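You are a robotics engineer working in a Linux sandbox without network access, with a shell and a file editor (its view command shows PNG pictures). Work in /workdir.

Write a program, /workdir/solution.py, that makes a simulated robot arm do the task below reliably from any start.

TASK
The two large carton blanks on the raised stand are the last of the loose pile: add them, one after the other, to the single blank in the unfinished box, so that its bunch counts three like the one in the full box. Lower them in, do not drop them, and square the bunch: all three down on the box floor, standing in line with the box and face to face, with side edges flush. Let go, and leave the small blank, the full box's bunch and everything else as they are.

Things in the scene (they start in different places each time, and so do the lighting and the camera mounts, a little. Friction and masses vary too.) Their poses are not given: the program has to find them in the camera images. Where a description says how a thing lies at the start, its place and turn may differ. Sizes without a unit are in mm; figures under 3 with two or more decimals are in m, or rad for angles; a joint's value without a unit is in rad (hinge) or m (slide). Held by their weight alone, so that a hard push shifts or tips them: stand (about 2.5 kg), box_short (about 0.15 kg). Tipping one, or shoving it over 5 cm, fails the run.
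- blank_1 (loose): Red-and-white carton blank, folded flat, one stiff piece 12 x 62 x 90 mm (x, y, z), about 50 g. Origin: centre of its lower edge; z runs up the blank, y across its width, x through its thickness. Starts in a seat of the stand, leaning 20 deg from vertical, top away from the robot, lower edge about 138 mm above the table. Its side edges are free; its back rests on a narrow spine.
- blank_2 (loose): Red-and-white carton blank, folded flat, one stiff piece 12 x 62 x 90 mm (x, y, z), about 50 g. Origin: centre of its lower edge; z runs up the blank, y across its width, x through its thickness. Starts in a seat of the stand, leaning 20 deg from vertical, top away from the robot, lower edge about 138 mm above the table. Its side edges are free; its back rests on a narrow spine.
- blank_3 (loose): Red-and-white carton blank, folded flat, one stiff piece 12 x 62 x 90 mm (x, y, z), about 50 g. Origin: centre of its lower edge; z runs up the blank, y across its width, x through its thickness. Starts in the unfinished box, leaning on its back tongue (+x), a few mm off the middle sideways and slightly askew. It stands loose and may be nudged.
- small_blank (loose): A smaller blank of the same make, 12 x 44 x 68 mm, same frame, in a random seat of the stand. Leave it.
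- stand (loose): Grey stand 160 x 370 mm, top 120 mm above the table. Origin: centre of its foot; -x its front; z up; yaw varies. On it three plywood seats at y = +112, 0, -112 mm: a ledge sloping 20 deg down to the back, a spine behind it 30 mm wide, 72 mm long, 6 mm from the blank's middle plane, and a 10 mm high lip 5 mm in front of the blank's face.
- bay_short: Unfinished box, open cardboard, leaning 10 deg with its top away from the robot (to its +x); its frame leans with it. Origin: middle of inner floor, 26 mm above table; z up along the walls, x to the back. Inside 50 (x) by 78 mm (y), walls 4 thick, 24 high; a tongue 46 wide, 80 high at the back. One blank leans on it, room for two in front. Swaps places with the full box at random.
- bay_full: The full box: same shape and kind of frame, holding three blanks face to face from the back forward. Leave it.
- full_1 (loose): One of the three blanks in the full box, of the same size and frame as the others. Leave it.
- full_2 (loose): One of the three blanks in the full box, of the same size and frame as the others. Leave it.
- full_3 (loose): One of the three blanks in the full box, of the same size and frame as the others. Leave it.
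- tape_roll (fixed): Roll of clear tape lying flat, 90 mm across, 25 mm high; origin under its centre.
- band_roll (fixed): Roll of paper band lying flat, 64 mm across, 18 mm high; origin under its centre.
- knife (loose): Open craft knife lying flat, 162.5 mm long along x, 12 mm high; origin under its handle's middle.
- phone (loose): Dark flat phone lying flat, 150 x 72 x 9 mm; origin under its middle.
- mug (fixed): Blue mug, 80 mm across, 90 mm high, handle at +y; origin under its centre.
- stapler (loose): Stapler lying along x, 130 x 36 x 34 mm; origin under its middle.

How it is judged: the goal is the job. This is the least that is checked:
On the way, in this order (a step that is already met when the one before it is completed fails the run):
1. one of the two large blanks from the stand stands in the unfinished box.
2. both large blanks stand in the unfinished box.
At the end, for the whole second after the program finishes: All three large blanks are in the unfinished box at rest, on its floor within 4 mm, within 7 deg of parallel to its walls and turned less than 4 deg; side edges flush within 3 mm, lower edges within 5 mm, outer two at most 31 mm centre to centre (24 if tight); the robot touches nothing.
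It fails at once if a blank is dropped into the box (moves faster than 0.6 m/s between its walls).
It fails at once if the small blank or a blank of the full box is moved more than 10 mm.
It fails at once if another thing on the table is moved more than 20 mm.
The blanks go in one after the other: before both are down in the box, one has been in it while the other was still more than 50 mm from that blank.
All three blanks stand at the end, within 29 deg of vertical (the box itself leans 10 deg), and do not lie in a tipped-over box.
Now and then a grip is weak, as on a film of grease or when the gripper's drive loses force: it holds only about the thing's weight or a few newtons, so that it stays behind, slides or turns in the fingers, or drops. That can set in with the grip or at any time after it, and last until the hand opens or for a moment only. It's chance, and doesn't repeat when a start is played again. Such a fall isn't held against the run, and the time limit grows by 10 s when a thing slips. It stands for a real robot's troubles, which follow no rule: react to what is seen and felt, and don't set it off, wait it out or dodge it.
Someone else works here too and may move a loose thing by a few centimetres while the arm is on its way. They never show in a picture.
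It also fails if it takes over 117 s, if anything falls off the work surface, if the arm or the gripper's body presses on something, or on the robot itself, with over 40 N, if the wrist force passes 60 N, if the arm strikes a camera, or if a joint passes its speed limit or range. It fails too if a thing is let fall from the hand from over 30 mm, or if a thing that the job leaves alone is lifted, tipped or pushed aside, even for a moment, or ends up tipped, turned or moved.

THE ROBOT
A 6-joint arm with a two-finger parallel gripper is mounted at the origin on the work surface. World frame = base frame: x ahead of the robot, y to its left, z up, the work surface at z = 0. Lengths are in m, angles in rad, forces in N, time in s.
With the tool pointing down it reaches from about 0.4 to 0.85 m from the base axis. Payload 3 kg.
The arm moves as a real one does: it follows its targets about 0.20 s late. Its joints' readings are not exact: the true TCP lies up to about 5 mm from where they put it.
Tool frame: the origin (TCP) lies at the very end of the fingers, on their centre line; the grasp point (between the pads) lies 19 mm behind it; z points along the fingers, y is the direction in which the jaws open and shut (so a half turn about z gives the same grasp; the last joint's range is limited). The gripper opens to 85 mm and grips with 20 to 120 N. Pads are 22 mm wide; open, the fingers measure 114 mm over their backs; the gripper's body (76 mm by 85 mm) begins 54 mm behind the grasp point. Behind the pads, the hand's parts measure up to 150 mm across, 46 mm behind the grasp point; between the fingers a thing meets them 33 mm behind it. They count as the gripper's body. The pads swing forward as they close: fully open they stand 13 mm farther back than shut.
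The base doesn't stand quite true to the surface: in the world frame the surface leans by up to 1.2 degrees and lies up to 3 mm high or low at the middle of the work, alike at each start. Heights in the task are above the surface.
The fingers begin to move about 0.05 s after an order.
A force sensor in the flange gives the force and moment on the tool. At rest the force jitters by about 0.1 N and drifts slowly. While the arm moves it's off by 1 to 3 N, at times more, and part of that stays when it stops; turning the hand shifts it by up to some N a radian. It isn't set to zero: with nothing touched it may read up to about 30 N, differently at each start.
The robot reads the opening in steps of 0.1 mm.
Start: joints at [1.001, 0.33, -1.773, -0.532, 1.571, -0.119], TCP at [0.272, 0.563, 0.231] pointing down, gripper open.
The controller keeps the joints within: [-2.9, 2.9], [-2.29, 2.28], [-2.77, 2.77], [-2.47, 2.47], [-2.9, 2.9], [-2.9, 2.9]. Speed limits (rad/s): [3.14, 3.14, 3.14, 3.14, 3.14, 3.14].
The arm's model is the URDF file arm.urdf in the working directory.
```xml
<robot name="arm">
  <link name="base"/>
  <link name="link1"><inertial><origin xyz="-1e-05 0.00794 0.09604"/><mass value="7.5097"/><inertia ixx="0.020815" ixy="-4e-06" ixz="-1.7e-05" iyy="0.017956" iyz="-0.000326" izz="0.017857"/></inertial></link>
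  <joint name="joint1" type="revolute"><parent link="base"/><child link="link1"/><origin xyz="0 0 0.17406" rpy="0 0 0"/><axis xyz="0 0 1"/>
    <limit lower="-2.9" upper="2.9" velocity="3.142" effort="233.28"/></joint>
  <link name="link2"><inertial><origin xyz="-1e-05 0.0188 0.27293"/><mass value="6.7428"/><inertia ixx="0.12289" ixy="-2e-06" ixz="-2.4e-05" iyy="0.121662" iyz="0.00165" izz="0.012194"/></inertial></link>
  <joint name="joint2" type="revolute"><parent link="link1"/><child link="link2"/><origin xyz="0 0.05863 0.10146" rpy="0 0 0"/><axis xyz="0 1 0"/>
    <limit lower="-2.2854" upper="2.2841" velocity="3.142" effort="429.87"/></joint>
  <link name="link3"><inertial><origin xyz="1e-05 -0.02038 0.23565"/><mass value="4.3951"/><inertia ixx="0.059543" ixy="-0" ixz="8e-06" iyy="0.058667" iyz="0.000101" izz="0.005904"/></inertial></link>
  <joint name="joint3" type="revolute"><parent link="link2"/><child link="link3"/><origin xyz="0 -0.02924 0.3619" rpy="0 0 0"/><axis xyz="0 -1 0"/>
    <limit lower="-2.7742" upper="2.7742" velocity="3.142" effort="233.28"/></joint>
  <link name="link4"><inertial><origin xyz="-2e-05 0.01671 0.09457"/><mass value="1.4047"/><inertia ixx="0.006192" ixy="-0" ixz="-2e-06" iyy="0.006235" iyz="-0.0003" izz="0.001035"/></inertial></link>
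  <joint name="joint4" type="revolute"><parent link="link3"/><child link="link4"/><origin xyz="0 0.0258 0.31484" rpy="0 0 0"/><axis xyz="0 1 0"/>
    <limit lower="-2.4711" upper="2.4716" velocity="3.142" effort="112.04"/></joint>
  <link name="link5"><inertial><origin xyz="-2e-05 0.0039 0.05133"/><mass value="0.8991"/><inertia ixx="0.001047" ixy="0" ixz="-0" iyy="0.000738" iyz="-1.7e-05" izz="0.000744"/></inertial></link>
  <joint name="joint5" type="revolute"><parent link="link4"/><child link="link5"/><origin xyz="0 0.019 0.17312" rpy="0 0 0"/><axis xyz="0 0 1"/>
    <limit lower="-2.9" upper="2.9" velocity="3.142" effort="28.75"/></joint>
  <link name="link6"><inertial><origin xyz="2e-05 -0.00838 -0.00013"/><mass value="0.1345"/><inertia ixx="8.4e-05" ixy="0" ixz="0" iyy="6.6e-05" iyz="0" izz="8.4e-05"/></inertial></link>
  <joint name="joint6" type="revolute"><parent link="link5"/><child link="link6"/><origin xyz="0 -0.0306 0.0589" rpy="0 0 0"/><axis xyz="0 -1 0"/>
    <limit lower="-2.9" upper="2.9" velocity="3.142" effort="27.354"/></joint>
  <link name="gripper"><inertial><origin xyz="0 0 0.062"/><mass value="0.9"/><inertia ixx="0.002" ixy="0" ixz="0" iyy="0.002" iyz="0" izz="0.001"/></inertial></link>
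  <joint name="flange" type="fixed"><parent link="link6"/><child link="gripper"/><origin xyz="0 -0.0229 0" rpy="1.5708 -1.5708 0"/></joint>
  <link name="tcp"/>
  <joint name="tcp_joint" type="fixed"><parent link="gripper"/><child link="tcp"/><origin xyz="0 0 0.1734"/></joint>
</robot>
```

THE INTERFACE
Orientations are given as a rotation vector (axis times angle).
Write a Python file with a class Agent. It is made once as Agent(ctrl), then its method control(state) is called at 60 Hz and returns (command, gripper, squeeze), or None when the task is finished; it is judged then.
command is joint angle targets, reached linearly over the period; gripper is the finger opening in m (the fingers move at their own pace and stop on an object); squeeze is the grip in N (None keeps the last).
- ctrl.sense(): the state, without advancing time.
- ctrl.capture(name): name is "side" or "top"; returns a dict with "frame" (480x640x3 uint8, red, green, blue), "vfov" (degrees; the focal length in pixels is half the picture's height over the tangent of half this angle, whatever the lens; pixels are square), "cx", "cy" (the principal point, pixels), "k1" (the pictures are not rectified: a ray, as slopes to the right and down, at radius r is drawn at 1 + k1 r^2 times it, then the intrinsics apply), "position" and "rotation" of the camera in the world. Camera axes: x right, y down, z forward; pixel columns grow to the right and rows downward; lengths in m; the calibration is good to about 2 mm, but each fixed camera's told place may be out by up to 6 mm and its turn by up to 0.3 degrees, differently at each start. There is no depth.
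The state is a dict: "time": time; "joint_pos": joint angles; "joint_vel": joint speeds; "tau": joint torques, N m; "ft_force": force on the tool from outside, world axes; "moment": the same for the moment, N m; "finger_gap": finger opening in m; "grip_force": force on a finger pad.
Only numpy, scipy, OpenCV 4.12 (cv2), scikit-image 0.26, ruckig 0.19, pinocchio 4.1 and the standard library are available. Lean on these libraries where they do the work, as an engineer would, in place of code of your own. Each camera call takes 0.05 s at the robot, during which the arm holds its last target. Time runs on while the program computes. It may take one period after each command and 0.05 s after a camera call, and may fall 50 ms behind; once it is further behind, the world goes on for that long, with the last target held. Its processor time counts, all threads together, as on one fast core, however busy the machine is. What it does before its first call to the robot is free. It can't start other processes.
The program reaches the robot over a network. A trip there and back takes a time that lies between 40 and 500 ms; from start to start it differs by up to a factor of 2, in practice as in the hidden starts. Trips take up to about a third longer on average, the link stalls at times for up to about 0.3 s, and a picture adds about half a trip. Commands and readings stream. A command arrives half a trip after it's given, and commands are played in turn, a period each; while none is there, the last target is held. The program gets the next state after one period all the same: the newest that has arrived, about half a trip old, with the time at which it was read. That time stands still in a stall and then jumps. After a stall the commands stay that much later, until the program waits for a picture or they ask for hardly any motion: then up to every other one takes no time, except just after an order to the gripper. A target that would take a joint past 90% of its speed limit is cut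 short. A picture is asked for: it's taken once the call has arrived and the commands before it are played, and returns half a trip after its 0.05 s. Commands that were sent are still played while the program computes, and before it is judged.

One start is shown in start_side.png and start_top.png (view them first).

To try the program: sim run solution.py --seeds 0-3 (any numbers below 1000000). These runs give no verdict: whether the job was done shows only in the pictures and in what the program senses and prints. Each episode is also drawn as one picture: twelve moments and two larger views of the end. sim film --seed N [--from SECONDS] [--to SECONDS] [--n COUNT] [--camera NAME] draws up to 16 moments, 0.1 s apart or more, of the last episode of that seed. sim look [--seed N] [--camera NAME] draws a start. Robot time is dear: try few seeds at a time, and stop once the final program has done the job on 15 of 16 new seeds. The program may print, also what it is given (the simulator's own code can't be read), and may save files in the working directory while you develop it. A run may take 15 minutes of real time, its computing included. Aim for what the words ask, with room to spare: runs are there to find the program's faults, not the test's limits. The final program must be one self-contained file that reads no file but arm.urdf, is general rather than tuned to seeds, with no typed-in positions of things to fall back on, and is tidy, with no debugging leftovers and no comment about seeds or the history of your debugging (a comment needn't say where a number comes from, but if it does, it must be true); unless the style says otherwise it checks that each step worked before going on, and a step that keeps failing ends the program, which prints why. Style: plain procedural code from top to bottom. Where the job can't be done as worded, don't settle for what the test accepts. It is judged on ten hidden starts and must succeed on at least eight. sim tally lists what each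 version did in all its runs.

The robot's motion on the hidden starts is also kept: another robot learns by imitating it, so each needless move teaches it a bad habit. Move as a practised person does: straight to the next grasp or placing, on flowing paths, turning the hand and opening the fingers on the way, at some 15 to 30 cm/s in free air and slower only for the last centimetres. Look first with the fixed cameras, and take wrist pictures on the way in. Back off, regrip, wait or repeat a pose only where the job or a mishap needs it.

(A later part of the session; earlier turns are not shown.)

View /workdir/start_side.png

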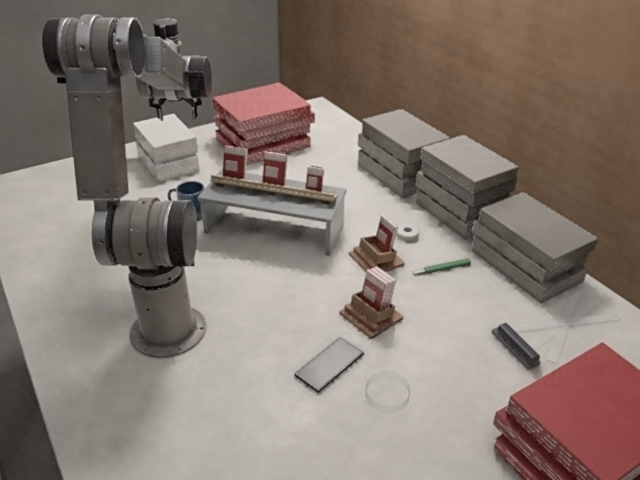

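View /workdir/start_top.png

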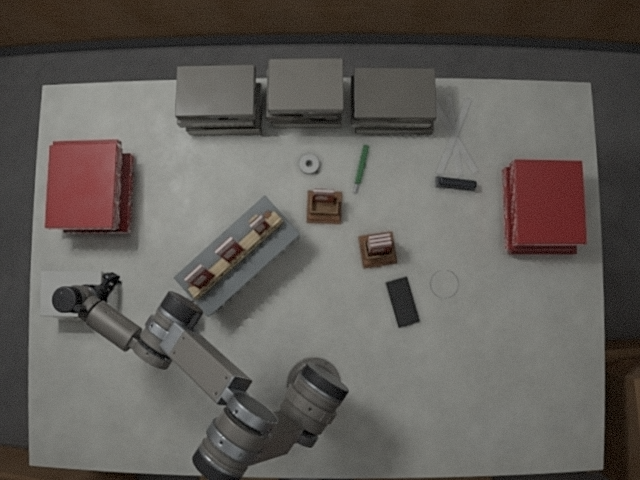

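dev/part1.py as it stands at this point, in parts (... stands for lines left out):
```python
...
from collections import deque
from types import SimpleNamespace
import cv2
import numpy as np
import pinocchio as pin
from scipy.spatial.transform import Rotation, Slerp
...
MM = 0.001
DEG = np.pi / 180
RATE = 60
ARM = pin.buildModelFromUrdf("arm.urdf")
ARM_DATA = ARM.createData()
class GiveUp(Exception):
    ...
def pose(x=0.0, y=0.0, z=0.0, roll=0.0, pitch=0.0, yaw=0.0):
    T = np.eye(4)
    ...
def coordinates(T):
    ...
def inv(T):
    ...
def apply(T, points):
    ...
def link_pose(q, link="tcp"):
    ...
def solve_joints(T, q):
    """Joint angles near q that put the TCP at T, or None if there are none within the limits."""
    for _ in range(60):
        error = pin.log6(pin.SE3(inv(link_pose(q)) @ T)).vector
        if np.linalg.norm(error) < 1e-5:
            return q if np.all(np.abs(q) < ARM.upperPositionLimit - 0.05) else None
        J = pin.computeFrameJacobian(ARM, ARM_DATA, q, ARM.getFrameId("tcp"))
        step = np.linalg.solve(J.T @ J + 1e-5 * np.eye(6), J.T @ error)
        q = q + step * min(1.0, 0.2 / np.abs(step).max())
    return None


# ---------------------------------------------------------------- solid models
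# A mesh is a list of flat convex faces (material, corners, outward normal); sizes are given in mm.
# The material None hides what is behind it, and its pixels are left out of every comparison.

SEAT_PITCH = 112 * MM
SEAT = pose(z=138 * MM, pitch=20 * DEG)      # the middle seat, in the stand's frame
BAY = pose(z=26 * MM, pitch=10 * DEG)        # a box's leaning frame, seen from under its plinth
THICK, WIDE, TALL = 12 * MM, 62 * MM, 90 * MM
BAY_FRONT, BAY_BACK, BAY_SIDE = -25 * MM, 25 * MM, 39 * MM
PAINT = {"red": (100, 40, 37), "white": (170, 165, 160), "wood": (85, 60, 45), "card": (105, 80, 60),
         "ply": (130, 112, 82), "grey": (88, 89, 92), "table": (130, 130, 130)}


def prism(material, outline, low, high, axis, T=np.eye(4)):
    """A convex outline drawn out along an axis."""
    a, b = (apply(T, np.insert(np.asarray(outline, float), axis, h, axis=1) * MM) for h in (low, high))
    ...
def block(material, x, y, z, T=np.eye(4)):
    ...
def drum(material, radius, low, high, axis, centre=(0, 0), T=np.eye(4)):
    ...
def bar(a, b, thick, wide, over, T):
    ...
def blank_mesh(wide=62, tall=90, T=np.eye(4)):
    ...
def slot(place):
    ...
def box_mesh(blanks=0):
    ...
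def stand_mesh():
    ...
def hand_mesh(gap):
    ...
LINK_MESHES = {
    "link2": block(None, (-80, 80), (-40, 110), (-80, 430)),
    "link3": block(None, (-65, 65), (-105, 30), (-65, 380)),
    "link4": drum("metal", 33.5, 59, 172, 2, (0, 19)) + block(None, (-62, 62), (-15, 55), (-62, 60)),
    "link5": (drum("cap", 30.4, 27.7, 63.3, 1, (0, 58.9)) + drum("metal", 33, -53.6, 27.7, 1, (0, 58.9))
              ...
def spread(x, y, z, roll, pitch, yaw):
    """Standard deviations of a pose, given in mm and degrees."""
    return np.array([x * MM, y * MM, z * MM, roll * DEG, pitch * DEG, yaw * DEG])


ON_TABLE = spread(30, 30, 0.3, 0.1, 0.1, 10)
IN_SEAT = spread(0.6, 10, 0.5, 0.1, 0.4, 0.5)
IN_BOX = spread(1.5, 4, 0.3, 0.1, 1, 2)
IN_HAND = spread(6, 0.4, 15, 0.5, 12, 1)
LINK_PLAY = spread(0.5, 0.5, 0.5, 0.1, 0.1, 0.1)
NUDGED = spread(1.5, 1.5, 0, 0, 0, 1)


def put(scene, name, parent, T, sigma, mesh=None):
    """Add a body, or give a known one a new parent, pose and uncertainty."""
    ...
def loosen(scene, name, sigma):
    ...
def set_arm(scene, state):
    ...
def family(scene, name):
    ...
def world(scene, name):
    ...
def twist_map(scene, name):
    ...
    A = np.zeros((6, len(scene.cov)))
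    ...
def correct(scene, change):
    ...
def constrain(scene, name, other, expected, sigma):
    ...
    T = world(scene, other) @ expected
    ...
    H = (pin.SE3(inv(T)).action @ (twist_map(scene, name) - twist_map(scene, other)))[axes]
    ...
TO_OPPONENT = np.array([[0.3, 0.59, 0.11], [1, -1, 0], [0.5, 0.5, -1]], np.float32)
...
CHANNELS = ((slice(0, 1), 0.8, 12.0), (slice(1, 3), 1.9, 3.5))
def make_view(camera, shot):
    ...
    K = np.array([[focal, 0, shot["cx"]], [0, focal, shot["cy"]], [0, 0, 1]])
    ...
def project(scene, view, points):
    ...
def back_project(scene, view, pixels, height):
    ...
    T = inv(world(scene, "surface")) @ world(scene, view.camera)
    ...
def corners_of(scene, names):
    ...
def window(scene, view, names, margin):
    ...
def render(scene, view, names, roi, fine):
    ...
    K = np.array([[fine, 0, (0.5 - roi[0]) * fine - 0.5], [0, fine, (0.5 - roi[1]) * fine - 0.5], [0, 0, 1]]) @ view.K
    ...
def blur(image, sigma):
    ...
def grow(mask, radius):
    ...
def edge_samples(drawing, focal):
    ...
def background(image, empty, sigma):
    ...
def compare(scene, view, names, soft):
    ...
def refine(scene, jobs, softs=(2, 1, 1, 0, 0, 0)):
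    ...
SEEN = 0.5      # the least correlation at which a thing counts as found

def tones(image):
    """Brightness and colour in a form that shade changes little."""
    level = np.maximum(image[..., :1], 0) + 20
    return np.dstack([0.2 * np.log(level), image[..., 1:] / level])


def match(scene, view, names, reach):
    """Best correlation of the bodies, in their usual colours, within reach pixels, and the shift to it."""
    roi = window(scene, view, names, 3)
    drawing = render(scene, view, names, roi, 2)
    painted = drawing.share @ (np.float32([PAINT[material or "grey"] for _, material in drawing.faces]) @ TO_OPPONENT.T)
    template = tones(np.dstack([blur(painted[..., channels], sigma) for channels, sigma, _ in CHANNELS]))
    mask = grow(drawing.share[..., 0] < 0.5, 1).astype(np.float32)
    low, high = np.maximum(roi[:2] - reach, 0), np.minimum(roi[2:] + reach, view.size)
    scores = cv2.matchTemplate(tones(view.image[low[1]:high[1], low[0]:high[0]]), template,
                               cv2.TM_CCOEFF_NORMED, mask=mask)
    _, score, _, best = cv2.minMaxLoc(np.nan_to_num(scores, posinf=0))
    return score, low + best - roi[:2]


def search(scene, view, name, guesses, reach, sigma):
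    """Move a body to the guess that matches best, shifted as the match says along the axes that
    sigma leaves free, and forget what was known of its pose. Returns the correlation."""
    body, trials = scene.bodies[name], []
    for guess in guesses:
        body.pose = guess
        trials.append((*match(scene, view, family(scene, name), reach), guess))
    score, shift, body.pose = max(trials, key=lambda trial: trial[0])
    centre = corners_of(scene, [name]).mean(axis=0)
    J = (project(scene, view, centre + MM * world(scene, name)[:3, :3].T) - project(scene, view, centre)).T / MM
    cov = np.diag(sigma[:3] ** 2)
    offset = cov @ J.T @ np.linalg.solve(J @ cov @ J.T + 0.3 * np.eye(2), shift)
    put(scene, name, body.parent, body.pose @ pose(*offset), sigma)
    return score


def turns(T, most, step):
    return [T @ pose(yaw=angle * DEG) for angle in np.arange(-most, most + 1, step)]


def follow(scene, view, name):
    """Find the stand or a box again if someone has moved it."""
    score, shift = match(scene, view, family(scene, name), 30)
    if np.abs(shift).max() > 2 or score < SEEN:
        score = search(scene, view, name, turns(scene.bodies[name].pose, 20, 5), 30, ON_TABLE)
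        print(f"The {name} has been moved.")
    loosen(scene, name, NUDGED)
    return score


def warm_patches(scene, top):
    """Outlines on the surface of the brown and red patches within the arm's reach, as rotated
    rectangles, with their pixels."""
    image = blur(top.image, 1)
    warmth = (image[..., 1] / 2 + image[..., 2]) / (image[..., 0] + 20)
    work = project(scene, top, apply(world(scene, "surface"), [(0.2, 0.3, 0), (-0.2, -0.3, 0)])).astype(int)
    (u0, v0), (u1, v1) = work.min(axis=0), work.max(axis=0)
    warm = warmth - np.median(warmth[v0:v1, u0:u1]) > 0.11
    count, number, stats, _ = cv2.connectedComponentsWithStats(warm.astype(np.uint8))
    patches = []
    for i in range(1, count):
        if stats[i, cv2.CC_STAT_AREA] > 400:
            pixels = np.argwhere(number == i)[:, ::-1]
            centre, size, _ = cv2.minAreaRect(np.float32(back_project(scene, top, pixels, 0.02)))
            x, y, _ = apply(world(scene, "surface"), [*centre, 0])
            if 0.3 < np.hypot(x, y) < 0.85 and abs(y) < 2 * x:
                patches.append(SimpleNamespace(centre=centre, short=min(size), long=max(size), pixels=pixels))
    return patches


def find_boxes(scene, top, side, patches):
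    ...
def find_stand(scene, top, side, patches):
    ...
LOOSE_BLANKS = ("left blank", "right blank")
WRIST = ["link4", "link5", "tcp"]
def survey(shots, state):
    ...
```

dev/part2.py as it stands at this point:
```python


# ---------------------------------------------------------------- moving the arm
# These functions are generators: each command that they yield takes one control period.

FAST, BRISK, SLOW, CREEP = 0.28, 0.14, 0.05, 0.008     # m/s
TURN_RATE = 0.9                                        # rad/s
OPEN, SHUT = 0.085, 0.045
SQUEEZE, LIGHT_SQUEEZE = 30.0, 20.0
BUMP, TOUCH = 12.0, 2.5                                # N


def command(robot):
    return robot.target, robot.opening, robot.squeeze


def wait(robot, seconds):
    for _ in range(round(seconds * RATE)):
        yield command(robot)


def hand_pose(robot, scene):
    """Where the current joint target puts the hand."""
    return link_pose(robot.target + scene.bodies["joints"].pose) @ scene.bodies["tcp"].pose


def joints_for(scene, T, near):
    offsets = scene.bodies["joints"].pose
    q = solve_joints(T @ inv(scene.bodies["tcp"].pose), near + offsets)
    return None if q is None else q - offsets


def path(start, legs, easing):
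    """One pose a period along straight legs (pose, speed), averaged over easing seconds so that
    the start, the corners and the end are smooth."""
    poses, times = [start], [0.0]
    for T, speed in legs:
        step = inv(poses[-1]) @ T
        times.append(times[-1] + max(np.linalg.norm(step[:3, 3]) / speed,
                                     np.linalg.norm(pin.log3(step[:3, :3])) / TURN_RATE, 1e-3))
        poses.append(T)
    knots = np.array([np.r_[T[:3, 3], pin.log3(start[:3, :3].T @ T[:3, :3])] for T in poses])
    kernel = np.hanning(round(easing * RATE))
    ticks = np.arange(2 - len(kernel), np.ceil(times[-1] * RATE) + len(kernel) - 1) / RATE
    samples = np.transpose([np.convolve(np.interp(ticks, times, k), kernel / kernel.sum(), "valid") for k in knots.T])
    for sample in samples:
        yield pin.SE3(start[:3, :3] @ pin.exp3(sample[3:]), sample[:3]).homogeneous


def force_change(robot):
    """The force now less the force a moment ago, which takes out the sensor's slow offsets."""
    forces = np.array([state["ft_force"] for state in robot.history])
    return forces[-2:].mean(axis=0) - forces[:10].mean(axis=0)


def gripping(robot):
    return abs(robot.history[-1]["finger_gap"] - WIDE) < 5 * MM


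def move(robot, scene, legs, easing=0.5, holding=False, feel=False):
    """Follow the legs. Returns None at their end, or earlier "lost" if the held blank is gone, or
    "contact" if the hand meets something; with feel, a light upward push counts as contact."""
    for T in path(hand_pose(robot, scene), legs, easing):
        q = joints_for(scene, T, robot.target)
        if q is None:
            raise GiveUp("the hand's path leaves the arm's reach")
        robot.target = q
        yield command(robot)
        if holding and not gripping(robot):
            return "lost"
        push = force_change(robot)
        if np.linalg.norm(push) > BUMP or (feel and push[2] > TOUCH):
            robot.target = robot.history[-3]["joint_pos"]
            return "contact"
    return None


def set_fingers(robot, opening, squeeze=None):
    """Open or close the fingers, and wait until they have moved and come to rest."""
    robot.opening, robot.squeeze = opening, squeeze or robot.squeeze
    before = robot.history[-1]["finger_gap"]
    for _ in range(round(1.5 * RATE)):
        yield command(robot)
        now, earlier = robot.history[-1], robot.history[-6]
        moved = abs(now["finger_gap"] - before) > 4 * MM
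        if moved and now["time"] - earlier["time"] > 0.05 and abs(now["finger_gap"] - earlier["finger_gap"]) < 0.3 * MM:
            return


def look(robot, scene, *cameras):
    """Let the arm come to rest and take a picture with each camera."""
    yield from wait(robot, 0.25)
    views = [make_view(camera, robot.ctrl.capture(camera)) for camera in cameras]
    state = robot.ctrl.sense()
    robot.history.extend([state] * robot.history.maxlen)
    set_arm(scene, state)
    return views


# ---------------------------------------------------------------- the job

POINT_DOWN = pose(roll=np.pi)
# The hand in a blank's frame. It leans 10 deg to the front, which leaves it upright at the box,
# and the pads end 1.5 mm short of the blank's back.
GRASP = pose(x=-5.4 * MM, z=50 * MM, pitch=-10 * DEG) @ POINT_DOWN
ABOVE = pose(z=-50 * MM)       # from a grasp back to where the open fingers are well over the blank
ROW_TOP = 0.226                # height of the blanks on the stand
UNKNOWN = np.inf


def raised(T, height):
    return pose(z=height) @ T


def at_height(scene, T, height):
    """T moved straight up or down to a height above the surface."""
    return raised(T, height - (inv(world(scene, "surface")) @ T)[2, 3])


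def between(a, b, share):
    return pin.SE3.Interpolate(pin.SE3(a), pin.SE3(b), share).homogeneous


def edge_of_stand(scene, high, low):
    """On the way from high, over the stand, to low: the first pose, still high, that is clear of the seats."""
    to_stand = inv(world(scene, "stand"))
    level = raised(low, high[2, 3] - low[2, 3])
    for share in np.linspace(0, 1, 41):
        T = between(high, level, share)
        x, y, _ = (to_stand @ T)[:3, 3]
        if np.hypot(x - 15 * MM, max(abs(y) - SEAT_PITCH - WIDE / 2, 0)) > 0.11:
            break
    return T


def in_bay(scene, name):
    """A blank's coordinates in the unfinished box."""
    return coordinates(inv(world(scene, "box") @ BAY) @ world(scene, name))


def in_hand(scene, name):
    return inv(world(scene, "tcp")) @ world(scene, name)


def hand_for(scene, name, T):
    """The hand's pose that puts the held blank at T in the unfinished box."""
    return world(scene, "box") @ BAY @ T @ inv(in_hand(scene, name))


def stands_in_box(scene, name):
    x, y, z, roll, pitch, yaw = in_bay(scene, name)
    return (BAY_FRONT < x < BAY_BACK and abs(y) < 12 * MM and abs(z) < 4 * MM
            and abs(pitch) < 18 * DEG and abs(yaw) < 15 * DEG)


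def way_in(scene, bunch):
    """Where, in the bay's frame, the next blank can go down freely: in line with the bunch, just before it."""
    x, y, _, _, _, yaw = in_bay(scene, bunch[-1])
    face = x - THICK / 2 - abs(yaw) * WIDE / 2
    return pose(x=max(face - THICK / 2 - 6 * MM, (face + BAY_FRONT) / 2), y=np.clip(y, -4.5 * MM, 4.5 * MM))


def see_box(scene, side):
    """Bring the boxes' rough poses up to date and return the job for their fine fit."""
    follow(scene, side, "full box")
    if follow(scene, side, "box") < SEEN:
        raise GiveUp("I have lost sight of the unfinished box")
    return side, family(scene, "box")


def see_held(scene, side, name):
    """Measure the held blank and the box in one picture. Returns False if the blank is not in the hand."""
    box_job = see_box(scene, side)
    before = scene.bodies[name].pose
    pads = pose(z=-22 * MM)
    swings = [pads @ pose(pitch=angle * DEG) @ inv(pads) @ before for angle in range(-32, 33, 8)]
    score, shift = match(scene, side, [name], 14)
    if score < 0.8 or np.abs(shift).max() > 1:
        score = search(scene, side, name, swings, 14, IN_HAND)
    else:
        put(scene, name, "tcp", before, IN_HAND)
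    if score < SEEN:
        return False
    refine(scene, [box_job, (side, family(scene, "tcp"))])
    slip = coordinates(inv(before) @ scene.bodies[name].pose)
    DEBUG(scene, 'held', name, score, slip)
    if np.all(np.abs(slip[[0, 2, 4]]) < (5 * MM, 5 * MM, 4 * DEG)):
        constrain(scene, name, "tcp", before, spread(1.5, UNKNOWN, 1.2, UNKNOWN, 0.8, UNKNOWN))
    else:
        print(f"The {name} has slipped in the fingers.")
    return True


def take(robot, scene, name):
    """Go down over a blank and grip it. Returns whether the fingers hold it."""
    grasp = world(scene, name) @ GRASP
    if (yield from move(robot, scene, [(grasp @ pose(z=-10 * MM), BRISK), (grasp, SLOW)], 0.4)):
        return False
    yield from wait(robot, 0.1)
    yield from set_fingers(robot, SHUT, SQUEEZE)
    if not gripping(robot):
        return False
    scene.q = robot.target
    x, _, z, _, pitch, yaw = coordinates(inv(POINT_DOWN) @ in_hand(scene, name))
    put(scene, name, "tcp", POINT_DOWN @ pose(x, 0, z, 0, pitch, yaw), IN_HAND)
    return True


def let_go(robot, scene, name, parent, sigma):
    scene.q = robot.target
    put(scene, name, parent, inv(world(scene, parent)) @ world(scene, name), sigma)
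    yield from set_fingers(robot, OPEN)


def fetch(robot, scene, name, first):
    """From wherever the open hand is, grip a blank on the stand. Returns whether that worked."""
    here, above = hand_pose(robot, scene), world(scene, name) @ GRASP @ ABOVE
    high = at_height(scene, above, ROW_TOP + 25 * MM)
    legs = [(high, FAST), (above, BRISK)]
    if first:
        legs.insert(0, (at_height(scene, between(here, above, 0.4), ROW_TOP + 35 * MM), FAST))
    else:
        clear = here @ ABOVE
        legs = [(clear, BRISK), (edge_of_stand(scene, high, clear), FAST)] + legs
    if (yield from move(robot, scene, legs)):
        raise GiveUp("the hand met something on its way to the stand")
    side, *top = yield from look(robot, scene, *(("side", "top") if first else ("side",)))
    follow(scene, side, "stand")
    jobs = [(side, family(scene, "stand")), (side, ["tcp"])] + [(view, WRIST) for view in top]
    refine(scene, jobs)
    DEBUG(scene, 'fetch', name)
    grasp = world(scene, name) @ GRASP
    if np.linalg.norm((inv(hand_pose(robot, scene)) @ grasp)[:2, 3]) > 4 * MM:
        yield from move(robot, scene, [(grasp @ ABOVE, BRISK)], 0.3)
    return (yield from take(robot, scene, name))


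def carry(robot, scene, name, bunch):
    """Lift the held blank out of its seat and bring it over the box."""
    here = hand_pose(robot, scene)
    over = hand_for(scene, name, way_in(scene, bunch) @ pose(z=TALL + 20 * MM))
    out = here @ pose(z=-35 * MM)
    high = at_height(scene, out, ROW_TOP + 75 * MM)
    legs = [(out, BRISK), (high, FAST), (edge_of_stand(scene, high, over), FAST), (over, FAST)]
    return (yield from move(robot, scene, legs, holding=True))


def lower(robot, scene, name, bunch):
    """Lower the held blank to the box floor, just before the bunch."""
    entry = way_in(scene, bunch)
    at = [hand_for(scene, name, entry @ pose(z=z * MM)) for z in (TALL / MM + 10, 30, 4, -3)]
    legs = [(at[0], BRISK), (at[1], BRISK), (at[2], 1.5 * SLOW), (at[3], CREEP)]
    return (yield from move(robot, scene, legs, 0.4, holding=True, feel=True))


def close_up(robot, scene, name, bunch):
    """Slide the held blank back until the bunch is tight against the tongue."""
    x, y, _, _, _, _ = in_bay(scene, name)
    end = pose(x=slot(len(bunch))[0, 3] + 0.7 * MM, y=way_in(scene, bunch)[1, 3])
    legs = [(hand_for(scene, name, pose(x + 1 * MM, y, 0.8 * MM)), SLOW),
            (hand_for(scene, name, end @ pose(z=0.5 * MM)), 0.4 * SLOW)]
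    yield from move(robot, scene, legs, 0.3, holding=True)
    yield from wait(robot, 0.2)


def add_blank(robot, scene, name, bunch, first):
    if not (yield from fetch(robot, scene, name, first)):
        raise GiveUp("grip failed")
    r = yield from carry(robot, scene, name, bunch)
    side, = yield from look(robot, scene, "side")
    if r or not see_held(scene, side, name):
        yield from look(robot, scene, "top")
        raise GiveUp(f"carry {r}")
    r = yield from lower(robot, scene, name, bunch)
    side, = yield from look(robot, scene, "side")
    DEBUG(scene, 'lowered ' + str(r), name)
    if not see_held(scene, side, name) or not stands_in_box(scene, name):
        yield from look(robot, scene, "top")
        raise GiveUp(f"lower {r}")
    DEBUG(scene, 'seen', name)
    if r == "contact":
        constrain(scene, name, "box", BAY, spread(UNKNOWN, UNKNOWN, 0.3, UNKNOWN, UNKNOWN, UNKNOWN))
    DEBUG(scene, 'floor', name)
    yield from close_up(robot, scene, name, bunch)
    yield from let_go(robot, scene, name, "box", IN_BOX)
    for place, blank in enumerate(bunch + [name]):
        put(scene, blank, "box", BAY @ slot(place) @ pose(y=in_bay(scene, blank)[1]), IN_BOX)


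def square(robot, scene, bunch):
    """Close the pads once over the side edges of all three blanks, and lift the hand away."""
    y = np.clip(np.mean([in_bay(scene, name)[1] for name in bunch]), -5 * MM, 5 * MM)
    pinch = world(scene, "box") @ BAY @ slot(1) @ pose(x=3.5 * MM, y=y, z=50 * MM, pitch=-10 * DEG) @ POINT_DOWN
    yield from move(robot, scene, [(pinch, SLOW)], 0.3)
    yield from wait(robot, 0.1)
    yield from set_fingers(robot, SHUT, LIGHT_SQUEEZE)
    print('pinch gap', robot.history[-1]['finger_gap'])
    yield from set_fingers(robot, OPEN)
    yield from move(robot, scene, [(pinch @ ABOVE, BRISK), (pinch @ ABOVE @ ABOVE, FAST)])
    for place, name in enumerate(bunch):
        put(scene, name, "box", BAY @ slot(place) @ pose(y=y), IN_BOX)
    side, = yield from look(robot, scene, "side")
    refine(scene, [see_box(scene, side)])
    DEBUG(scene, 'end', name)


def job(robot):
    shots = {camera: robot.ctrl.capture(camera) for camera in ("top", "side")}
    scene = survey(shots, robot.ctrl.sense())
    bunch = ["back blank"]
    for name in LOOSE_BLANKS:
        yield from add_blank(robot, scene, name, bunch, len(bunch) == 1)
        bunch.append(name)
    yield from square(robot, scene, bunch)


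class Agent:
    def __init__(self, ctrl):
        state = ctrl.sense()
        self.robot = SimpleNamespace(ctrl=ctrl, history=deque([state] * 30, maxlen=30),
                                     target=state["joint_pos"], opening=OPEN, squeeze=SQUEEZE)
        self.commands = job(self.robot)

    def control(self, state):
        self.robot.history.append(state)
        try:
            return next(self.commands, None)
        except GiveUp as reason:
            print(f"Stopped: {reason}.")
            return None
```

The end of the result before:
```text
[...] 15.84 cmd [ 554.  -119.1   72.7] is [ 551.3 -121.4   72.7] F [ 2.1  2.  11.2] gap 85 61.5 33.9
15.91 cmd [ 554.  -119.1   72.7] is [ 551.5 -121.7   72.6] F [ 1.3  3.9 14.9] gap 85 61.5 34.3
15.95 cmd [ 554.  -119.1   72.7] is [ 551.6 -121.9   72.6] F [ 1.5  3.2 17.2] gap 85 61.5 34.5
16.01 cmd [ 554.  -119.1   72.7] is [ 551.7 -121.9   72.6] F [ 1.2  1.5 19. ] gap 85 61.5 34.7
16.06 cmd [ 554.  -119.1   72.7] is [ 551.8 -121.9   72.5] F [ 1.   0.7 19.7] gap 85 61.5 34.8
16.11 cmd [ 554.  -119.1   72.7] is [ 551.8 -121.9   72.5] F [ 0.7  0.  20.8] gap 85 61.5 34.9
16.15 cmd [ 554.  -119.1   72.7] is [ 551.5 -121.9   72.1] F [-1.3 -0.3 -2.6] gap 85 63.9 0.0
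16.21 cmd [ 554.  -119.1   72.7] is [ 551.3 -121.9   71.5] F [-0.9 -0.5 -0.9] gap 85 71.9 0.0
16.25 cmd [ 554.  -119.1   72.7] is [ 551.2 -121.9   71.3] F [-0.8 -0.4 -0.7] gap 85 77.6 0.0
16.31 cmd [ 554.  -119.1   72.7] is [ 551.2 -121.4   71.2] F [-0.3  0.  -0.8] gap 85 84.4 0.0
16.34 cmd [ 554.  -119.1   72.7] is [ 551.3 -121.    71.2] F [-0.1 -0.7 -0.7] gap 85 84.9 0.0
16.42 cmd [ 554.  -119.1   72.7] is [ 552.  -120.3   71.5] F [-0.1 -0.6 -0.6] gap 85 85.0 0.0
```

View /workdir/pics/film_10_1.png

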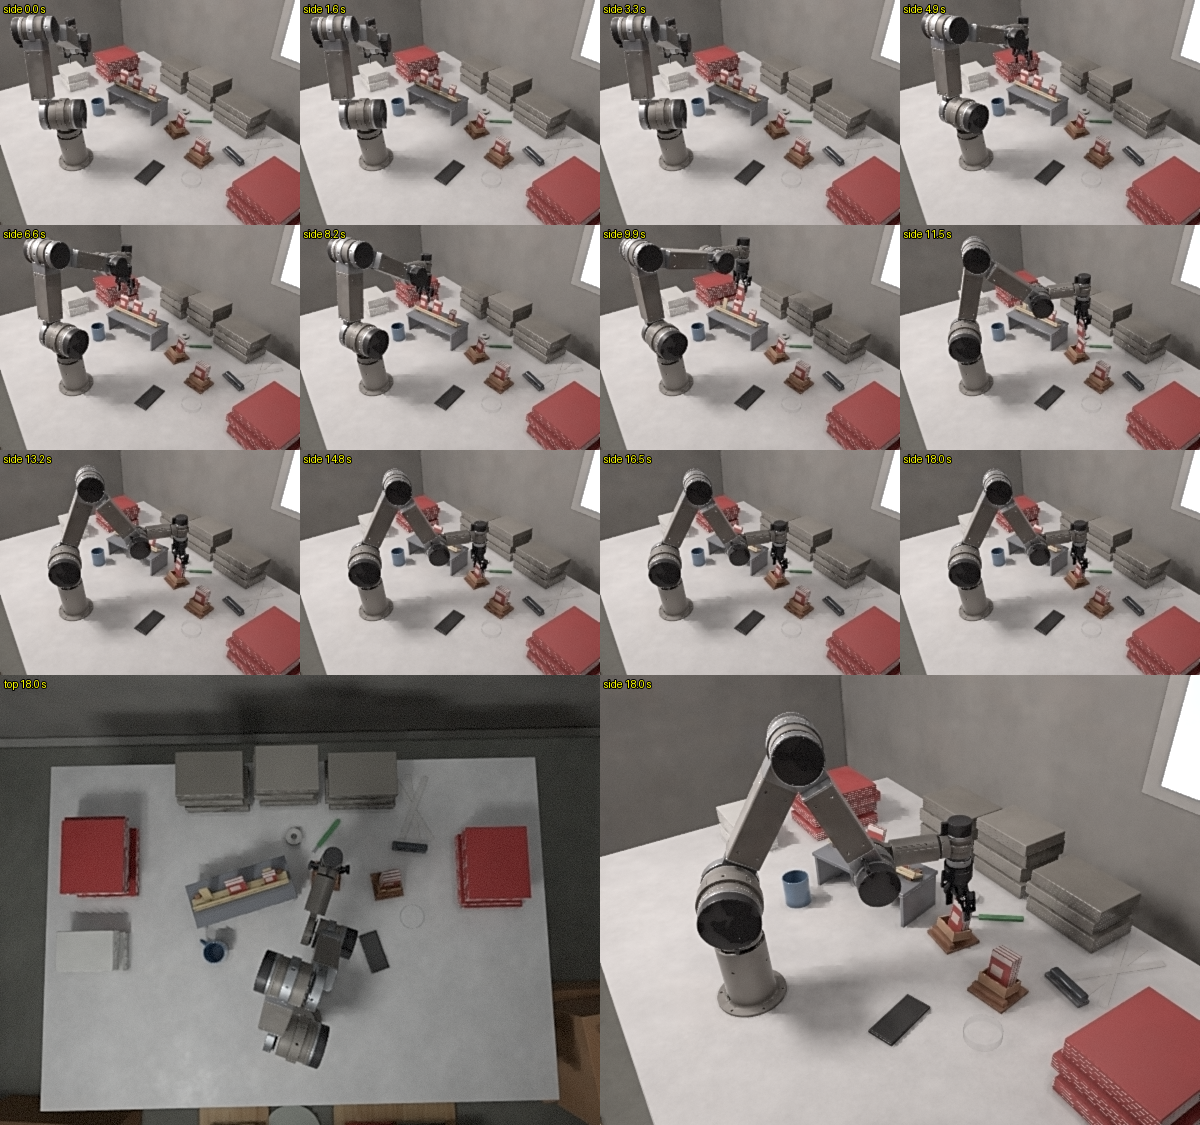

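```bash
cd /workdir; cat > dev/ov.py <<'E'
import sys,pickle,copy; sys.path.insert(0,'dev')
from part1 import *
np.set_printoptions(precision=1,suppress=True,linewidth=190)
U=spread(*[1]*6)
def scene_of(L,snap):
    tag,name,k,B,q,cov=snap
    sc=SimpleNamespace(bodies={},cov=cov.copy(),q=q); gap=L['shots'][k-1][2]['finger_gap']
    M={**LINK_MESHES,'tcp':hand_mesh(gap),'box':box_mesh(),'full box':box_mesh(3),'stand':stand_mesh(),'small blank':blank_mesh(44,68)}
    for i,(n,(p,T)) in enumerate(B.items()):
        sc.bodies[n]=SimpleNamespace(parent=p,pose=T.copy(),slots=slice(6*i,6*i+6),mesh=M.get(n,blank_mesh() if 'blank' in n else []))
    return sc
def last(L,k,cam):
    return next(make_view(n,d) for n,d,_ in L['shots'][:k][::-1] if n==cam)
def tile(sc,v,centre,r=40,k=6,edges=True):
    c=np.clip(project(sc,v,centre).round().astype(int),r,np.array(v.size)-r); roi=np.r_[c-r,c+r]
    rgb=cv2.transform(v.image[roi[1]:roi[3],roi[0]:roi[2]],inv(TO_OPPONENT))
    im=np.clip(cv2.resize(rgb,None,fx=k,fy=k,interpolation=cv2.INTER_CUBIC)[...,::-1]*150/np.percentile(rgb,70),0,255).astype(np.uint8)
    if not edges: return im
    d=render(sc,v,sc.bodies,roi,k); ids={}; n=np.array([ids.setdefault(f if f[0]!='box' else i,len(ids)) for i,f in enumerate(d.faces)])[d.number]
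    e=(n!=np.roll(n,1,0))|(n!=np.roll(n,1,1)); o=im.copy(); o[e]=o[e]*.4+np.array([0,255,0])*.6
    return np.vstack([im,o])
def save(T,path='/tmp/ov.png',per=4):
    while len(T)%per: T.append(T[0]*0)
    cv2.imwrite(path,np.vstack([np.hstack(T[i:i+per]) for i in range(0,len(T),per)]))
if __name__=='__main__':
    L=pickle.load(open(f'data/r_{sys.argv[1]}.pkl','rb')); T=[]
    for s in L['snaps']:
        if s[0] in sys.argv[2].split(','):
            sc=scene_of(L,s); c=apply(world(sc,s[1]),[0,0,.07 if s[0]=='fetch' else .04])
            if s[0]=='held': c=(c+apply(world(sc,'box'),[0,0,.06]))/2
            T.append(tile(sc,last(L,s[2],'side'),c,48,5))
    save(T)
E
python3 dev/ov.py 30890 fetch,held
```

View /tmp/ov.png

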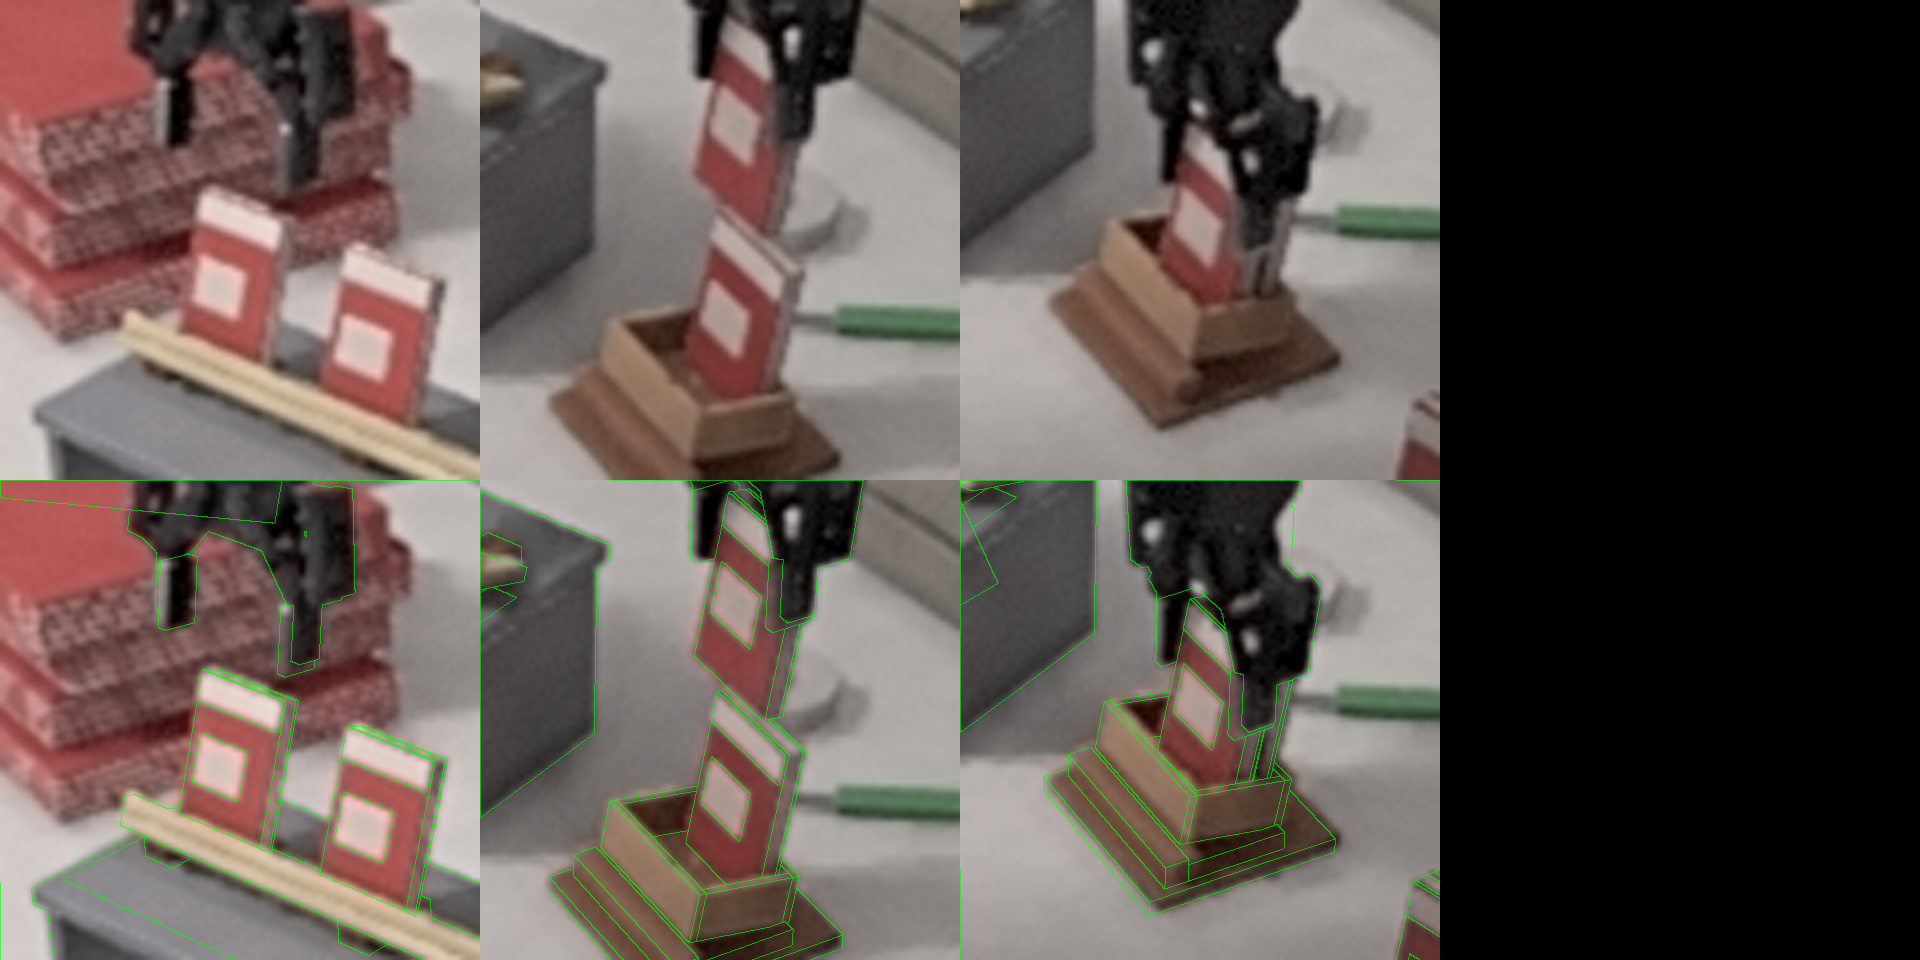

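```bash
cd /workdir; export OPENBLAS_NUM_THREADS=1; cat > dev/conv.py <<'E'
import sys,time; sys.path.insert(0,'dev')
from ov import *
import part1
L=pickle.load(open('data/r_30890.pkl','rb'))
snap=[s for s in L['snaps'] if s[0]=='held'][1]; v=last(L,snap[2],'side')
sc0=scene_of(L,snap)
def trace(sc,jobs,softs,n):
    prior=inv(sc.cov); ch=np.zeros(len(prior))
    for soft in softs:
        parts=[compare(sc,v,names,soft) for v,names in jobs]
        step=np.linalg.solve(prior+sum(p[0] for p in parts),sum(p[1] for p in parts)-prior@ch); correct(sc,step); ch+=step
        print('  ',soft,(coordinates(sc.bodies['box'].pose)/U)[[0,1,5]],coordinates(inv(world(sc,'box')@BAY)@world(sc,n))/U)
for d in (pose(),pose(.007,.003,yaw=.08)):
  for softs in ([2]*5+[1]*3+[0]*5,):
    sc=copy.deepcopy(sc0); put(sc,'box','surface',sc.bodies['box'].pose@d,ON_TABLE); print()
    t=time.process_time(); trace(sc,[(v,family(sc,'box')),(v,family(sc,'tcp'))],softs,snap[1]); print(time.process_time()-t)
E
python3 dev/conv.py
```

```text

   2 [  -5.8 -116.9   -7.3] [ 2.7 -4.  -0.7  0.5  0.2  1.8]
   2 [  -4.8 -116.8   -6.9] [ 1.7 -4.2 -0.9  0.6  0.2  1.5]
   2 [  -4.5 -116.7   -6.8] [ 1.3 -4.4 -0.9  0.6  0.2  1.4]
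   2 [  -4.5 -116.8   -6.8] [ 1.3 -4.2 -1.   0.6  0.2  1.4]
   2 [  -4.5 -116.9   -6.8] [ 1.3 -4.1 -0.9  0.6  0.2  1.4]
   1 [  -4.8 -117.5   -6.9] [ 1.4 -3.5 -1.   0.8  0.3  1.6]
   1 [  -4.9 -117.7   -6.9] [ 1.6 -3.3 -1.   0.8  0.3  1.6]
   1 [  -4.9 -117.7   -6.9] [ 1.5 -3.2 -1.   0.8  0.3  1.6]
   0 [  -5.1 -118.1   -6.9] [ 1.7 -2.7 -1.2  1.1  0.4  1.8]
   0 [  -5.2 -118.2   -6.9] [ 1.7 -2.6 -1.2  1.1  0.5  1.8]
   0 [  -5.2 -118.2   -6.9] [ 1.8 -2.5 -1.2  1.1  0.5  1.8]
   0 [  -5.2 -118.2   -6.9] [ 1.8 -2.5 -1.2  1.1  0.5  1.8]
   0 [  -5.2 -118.2   -6.9] [ 1.8 -2.5 -1.3  1.1  0.5  1.8]
0.647638369

   2 [  -3.5 -116.7   -5.8] [ 0.2 -4.4 -1.1  0.8  0.2  0.4]
   2 [  -4.1 -117.    -6.5] [ 0.9 -4.1 -1.   0.7  0.2  1.1]
   2 [  -4.2 -117.    -6.7] [ 1.  -4.1 -1.   0.6  0.2  1.3]
   2 [  -4.2 -117.    -6.8] [ 1.  -4.1 -1.   0.6  0.2  1.4]
   2 [  -4.3 -116.9   -6.8] [ 1.1 -4.1 -1.   0.6  0.2  1.4]
   1 [  -4.7 -117.5   -6.8] [ 1.3 -3.5 -1.   0.8  0.3  1.5]
   1 [  -4.8 -117.7   -6.9] [ 1.5 -3.3 -1.   0.8  0.3  1.6]
   1 [  -4.9 -117.7   -6.9] [ 1.6 -3.2 -1.   0.8  0.3  1.6]
   0 [  -5.1 -118.1   -6.9] [ 1.7 -2.7 -1.2  1.1  0.4  1.8]
   0 [  -5.2 -118.1   -6.9] [ 1.8 -2.5 -1.2  1.1  0.5  1.8]
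   0 [  -5.2 -118.2   -6.9] [ 1.8 -2.5 -1.2  1.1  0.5  1.8]
   0 [  -5.2 -118.2   -6.9] [ 1.8 -2.5 -1.2  1.1  0.5  1.8]
   0 [  -5.2 -118.2   -6.9] [ 1.8 -2.5 -1.3  1.1  0.5  1.8]
0.646208227
```

```bash
cd /workdir; python3 - <<'E'
s=open('dev/part1.py').read()
a=s.index("def match("); b=s.index("    low, high = np.maximum(roi[:2] - reach")
s=s[:a]+'''def match(scene, view, names, reach, hidden_by=()):
    """Best correlation of the bodies, in their usual colours, within reach pixels, and the shift to it."""
    roi = window(scene, view, names, 3)
    drawing = render(scene, view, [*names, *hidden_by], roi, 2)
    paint = np.float32([PAINT.get(material, PAINT["grey"]) for _, material in drawing.faces])
    painted = drawing.share @ (paint @ TO_OPPONENT.T)
    template = tones(np.dstack([blur(painted[..., channels], sigma) for channels, sigma, _ in CHANNELS]))
    own, other = (drawing.share[..., [name in group for name, _ in drawing.faces]].sum(axis=2)
                  for group in (names, hidden_by))
    mask = (grow(own > 0.5, 1) & (other < 0.25)).astype(np.float32)
    if mask.sum() < 40:
        return 0.0, np.zeros(2)
'''+s[b:]
s=s.replace("def search(scene, view, name, guesses, reach, sigma):","def search(scene, view, name, guesses, reach, sigma, hidden_by=()):")
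s=s.replace("match(scene, view, family(scene, name), reach), guess","match(scene, view, family(scene, name), reach, hidden_by), guess")
a=s.index("def follow("); b=s.index("def warm_patches")
s=s[:a]+'''def others(scene, name):
    return [other for other in scene.bodies if other not in family(scene, name)]


def follow(scene, view, name):
    """Find the stand or a box again if someone has moved it. Returns the correlation."""
    group, rest = family(scene, name), others(scene, name)
    in_place = match(scene, view, group, 1, rest)[0]
    if in_place > max(SEEN, match(scene, view, group, 30, rest)[0] - 0.03):
        loosen(scene, name, NUDGED)
        return in_place
    before, cov = scene.bodies[name].pose, scene.cov.copy()
    score = search(scene, view, name, turns(before, 20, 5), 30, ON_TABLE, rest)
    if score < SEEN:
        scene.bodies[name].pose, scene.cov = before, cov
        return score
    print(f"The {name} has been moved.")
    refine(scene, [(view, group)], (2, 2, 2, 1))
    return match(scene, view, group, 1, rest)[0]


'''+s[b:]
s=s.replace('"grey": (88, 89, 92),','"grey": (88, 89, 92), "black": (25, 25, 25), "pad": (35, 35, 35),\n        ')
s=s.replace("IN_HAND = spread(6, 0.4, 15, 0.5, 12, 1)","IN_HAND = spread(6, 0.3, 15, 0.15, 12, 0.4)")
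open('dev/part1.py','w').write(s)

s=open('dev/part2.py').read()
s=s.replace("0.05, 0.008","0.05, 0.003")
s=s.replace('''        push = force_change(robot)
        if np.linalg.norm(push) > BUMP or (feel and push[2] > TOUCH):
''','''        push, load = force_change(robot), robot.history[-1]["ft_force"] - robot.free_force
        if min(np.linalg.norm(push), np.linalg.norm(load)) > BUMP or (feel and push[2] > TOUCH):
''')
s=s.replace('''    set_arm(scene, state)
    return views''','''    robot.free_force = state["ft_force"]
    set_arm(scene, state)
    return views''')
s=s.replace('target=state["joint_pos"],','target=state["joint_pos"], free_force=state["ft_force"],')
s=s.replace("match(scene, side, [name], 14)","match(scene, side, [name], 14, others(scene, name))").replace("swings, 14, IN_HAND)","swings, 14, IN_HAND, others(scene, name))")
a=s.index("def lower("); b=s.index("def add_blank")
s=s[:a]+'''def lower(robot, scene, name, bunch):
    """Lower the held blank into the box, just before the bunch, until it is almost on the floor."""
    entry = way_in(scene, bunch)
    legs = [(hand_for(scene, name, entry @ pose(z=z)), speed)
            for z, speed in ((TALL + 10 * MM, BRISK), (30 * MM, BRISK), (3 * MM, 1.5 * SLOW))]
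    return (yield from move(robot, scene, legs, 0.4, holding=True))


def close_up(robot, scene, name, bunch):
    """Slide the held blank back until the bunch is tight against the tongue, and set it on the floor."""
    tight = slot(len(bunch)) @ pose(x=0.5 * MM, y=way_in(scene, bunch)[1, 3])
    legs = [(hand_for(scene, name, tight @ pose(z=1.5 * MM)), 0.4 * SLOW),
            (hand_for(scene, name, tight @ pose(z=-4 * MM)), CREEP)]
    return (yield from move(robot, scene, legs, 0.3, holding=True, feel=True))


'''+s[b:]
a=s.index('    if r == "contact":\n        constrain'); b=s.index('    yield from let_go(robot, scene, name, "box"')
s=s[:a]+'''    r = yield from close_up(robot, scene, name, bunch)
    scene.q = robot.target
    DEBUG(scene, 'floor ' + str(r), name)
'''+s[b:]
open('dev/part2.py','w').write(s)
E
cat dev/part1.py dev/part2.py dev/shim.py > try.py; sim run try.py --seeds 0-2
```

```text
seed 0: ran (32.53 s, 4.5 s of it while the program computed)
  peaks (forces smoothed over 0.04 s; joint_speed as a share of its limit): {'wrist_N': 26.09, 'joint_speed': 0.26}
  printed:
    4.6 fetch [ 1.5 -0.2 50.9 -0.2 -0.1  0.2] stand [ 13.6 361.   40.5] box [-23.7 -19.  -16.6]
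    10.8 held 0.9 slip [-1.8  0.   0.3 -0.   0.   0.1] bay [  0.8   4.3 113.1  -0.2  -0.2  -0.5]
    13.1 lowered None [0.9 4.1 3.3 0.  0.1 0. ] hand [ 1.6  0.1  0.5  0.  -0.   0. ] box [-23.6 -18.6 -16.5]
    13.1 held 0.93 slip [ 0.3 -0.  -0.9  0.   0.4  0.6] bay [1.4 2.7 1.1 0.2 0.5 0.1]
    13.1 seen [1.4 2.6 1.2 0.2 0.4 0.1] hand [ 1.2 -0.  -0.3 -0.1  0.3  0.6] box [-22.8 -18.1 -16.3]
    14.4 floor contact [1.2 3.2 0.9 0.2 0.4 0.3] hand [ 1.2 -0.  -0.3 -0.1  0.3  0.6] box [-22.8 -18.1 -16.3]
    17.8 fetch [ 1.3 -0.3 49.5 -0.2  0.2 -0.1] stand [ 14.7 362.9  40.8] box [-22.5 -17.8 -16.2]
    22.9 held 0.89 slip [-1.1  0.   0.6 -0.  -0.3 -0. ] bay [-12.2   4.5 112.6  -0.3  -0.3  -0.2]
    25.2 lowered None [-13.1   2.7   3.1   0.   -0.    0.1] hand [ 1.2  0.1  0.7  0.  -0.3 -0. ] box [-22.4 -17.9 -16.2]
    25.2 held 0.9 slip [-0.6 -0.  -1.5 -0.   1.2  0.1] bay [-13.3   2.2   1.3   0.1   1.1  -0.2]
    25.2 seen [-13.1   2.1   1.5   0.1   0.8  -0.2] hand [ 0.9  0.  -0.6  0.   0.6  0.1] box [-22.1 -17.7 -16. ]
    26.1 floor contact [-13.1   2.1   1.5   0.1   0.8  -0.2] hand [ 0.9  0.  -0.6  0.   0.6  0.1] box [-22.1 -17.7 -16. ]
    pinch gap 0.06182
    30.4 end back blank [18.8  5.1  0.   0.   0.2 -0.5]
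    30.4 end left blank [ 6.   7.   0.   0.   1.2 -0.1]
    30.4 end right blank [-10.2   6.   -0.    0.    3.6   0.1]
    box [-21.8 -17.9  -0.3  -0.2  -0.1 -16.3]
    data/r_32713.pkl
seed 1: ran (23.53 s, 3.69 s of it while the program computed)
  peaks (forces smoothed over 0.04 s; joint_speed as a share of its limit): {'wrist_N': 11.8, 'joint_speed': 0.29}
  printed:
    4.8 fetch [ 1.8 -1.  49.9 -0.1 -0.  -0.2] stand [-72.3 193.9  16.1] box [  -4.9 -117.3   -6.6]
    11.1 held 0.95 slip [-1.3  0.   1.2 -0.  -0.3 -0.3] bay [  1.1   0.3 112.2   0.1  -0.1  -0.5]
    13.3 lowered None [ 0.4 -1.8  3.3 -0.  -0.   0.1] hand [ 1.2  0.2  1.3  0.1 -0.2 -0.3] box [  -5.8 -117.9   -6.5]
    13.3 held 0.94 slip [-1.4 -0.  -0.8  0.   1.1  0.6] bay [-0.2 -2.8  0.6  0.1  1.2  0.7]
    13.3 seen [-0.  -2.8  0.7  0.1  0.9  0.7] hand [ 1.7  0.1  0.7 -0.   0.6  0.3] box [  -5.5 -117.6   -6.7]
    14.9 floor contact [ 1.7 -3.1 -0.8  0.1  0.7  0.4] hand [ 1.7  0.1  0.7 -0.   0.6  0.3] box [  -5.5 -117.6   -6.7]
    18.2 fetch [ 0.9 -0.3 48.   0.  -0.1  0.2] stand [-72.6 193.9  16.1] box [  -5.8 -117.5   -6.7]
    Stopped: carry contact.
    data/r_30890.pkl
seed 2: ran (10.81 s, 2.84 s of it while the program computed)
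  peaks (forces smoothed over 0.04 s; joint_speed as a share of its limit): {'wrist_N': 13.78, 'joint_speed': 0.14}
  printed:
    5.2 fetch [ 2.1 -0.7 49.6 -0.2  0.1  0.9] stand [ 21.2 261.6  17.5] box [-148.3 -303.8   -7.5]
    Stopped: carry contact.
    data/r_32022.pkl
seed 0 drawn, picture: /workdir/pics/film_13_0.png
seed 1 drawn, picture: /workdir/pics/film_13_1.png
seed 2 drawn, picture: /workdir/pics/film_13_2.png
3 run
```

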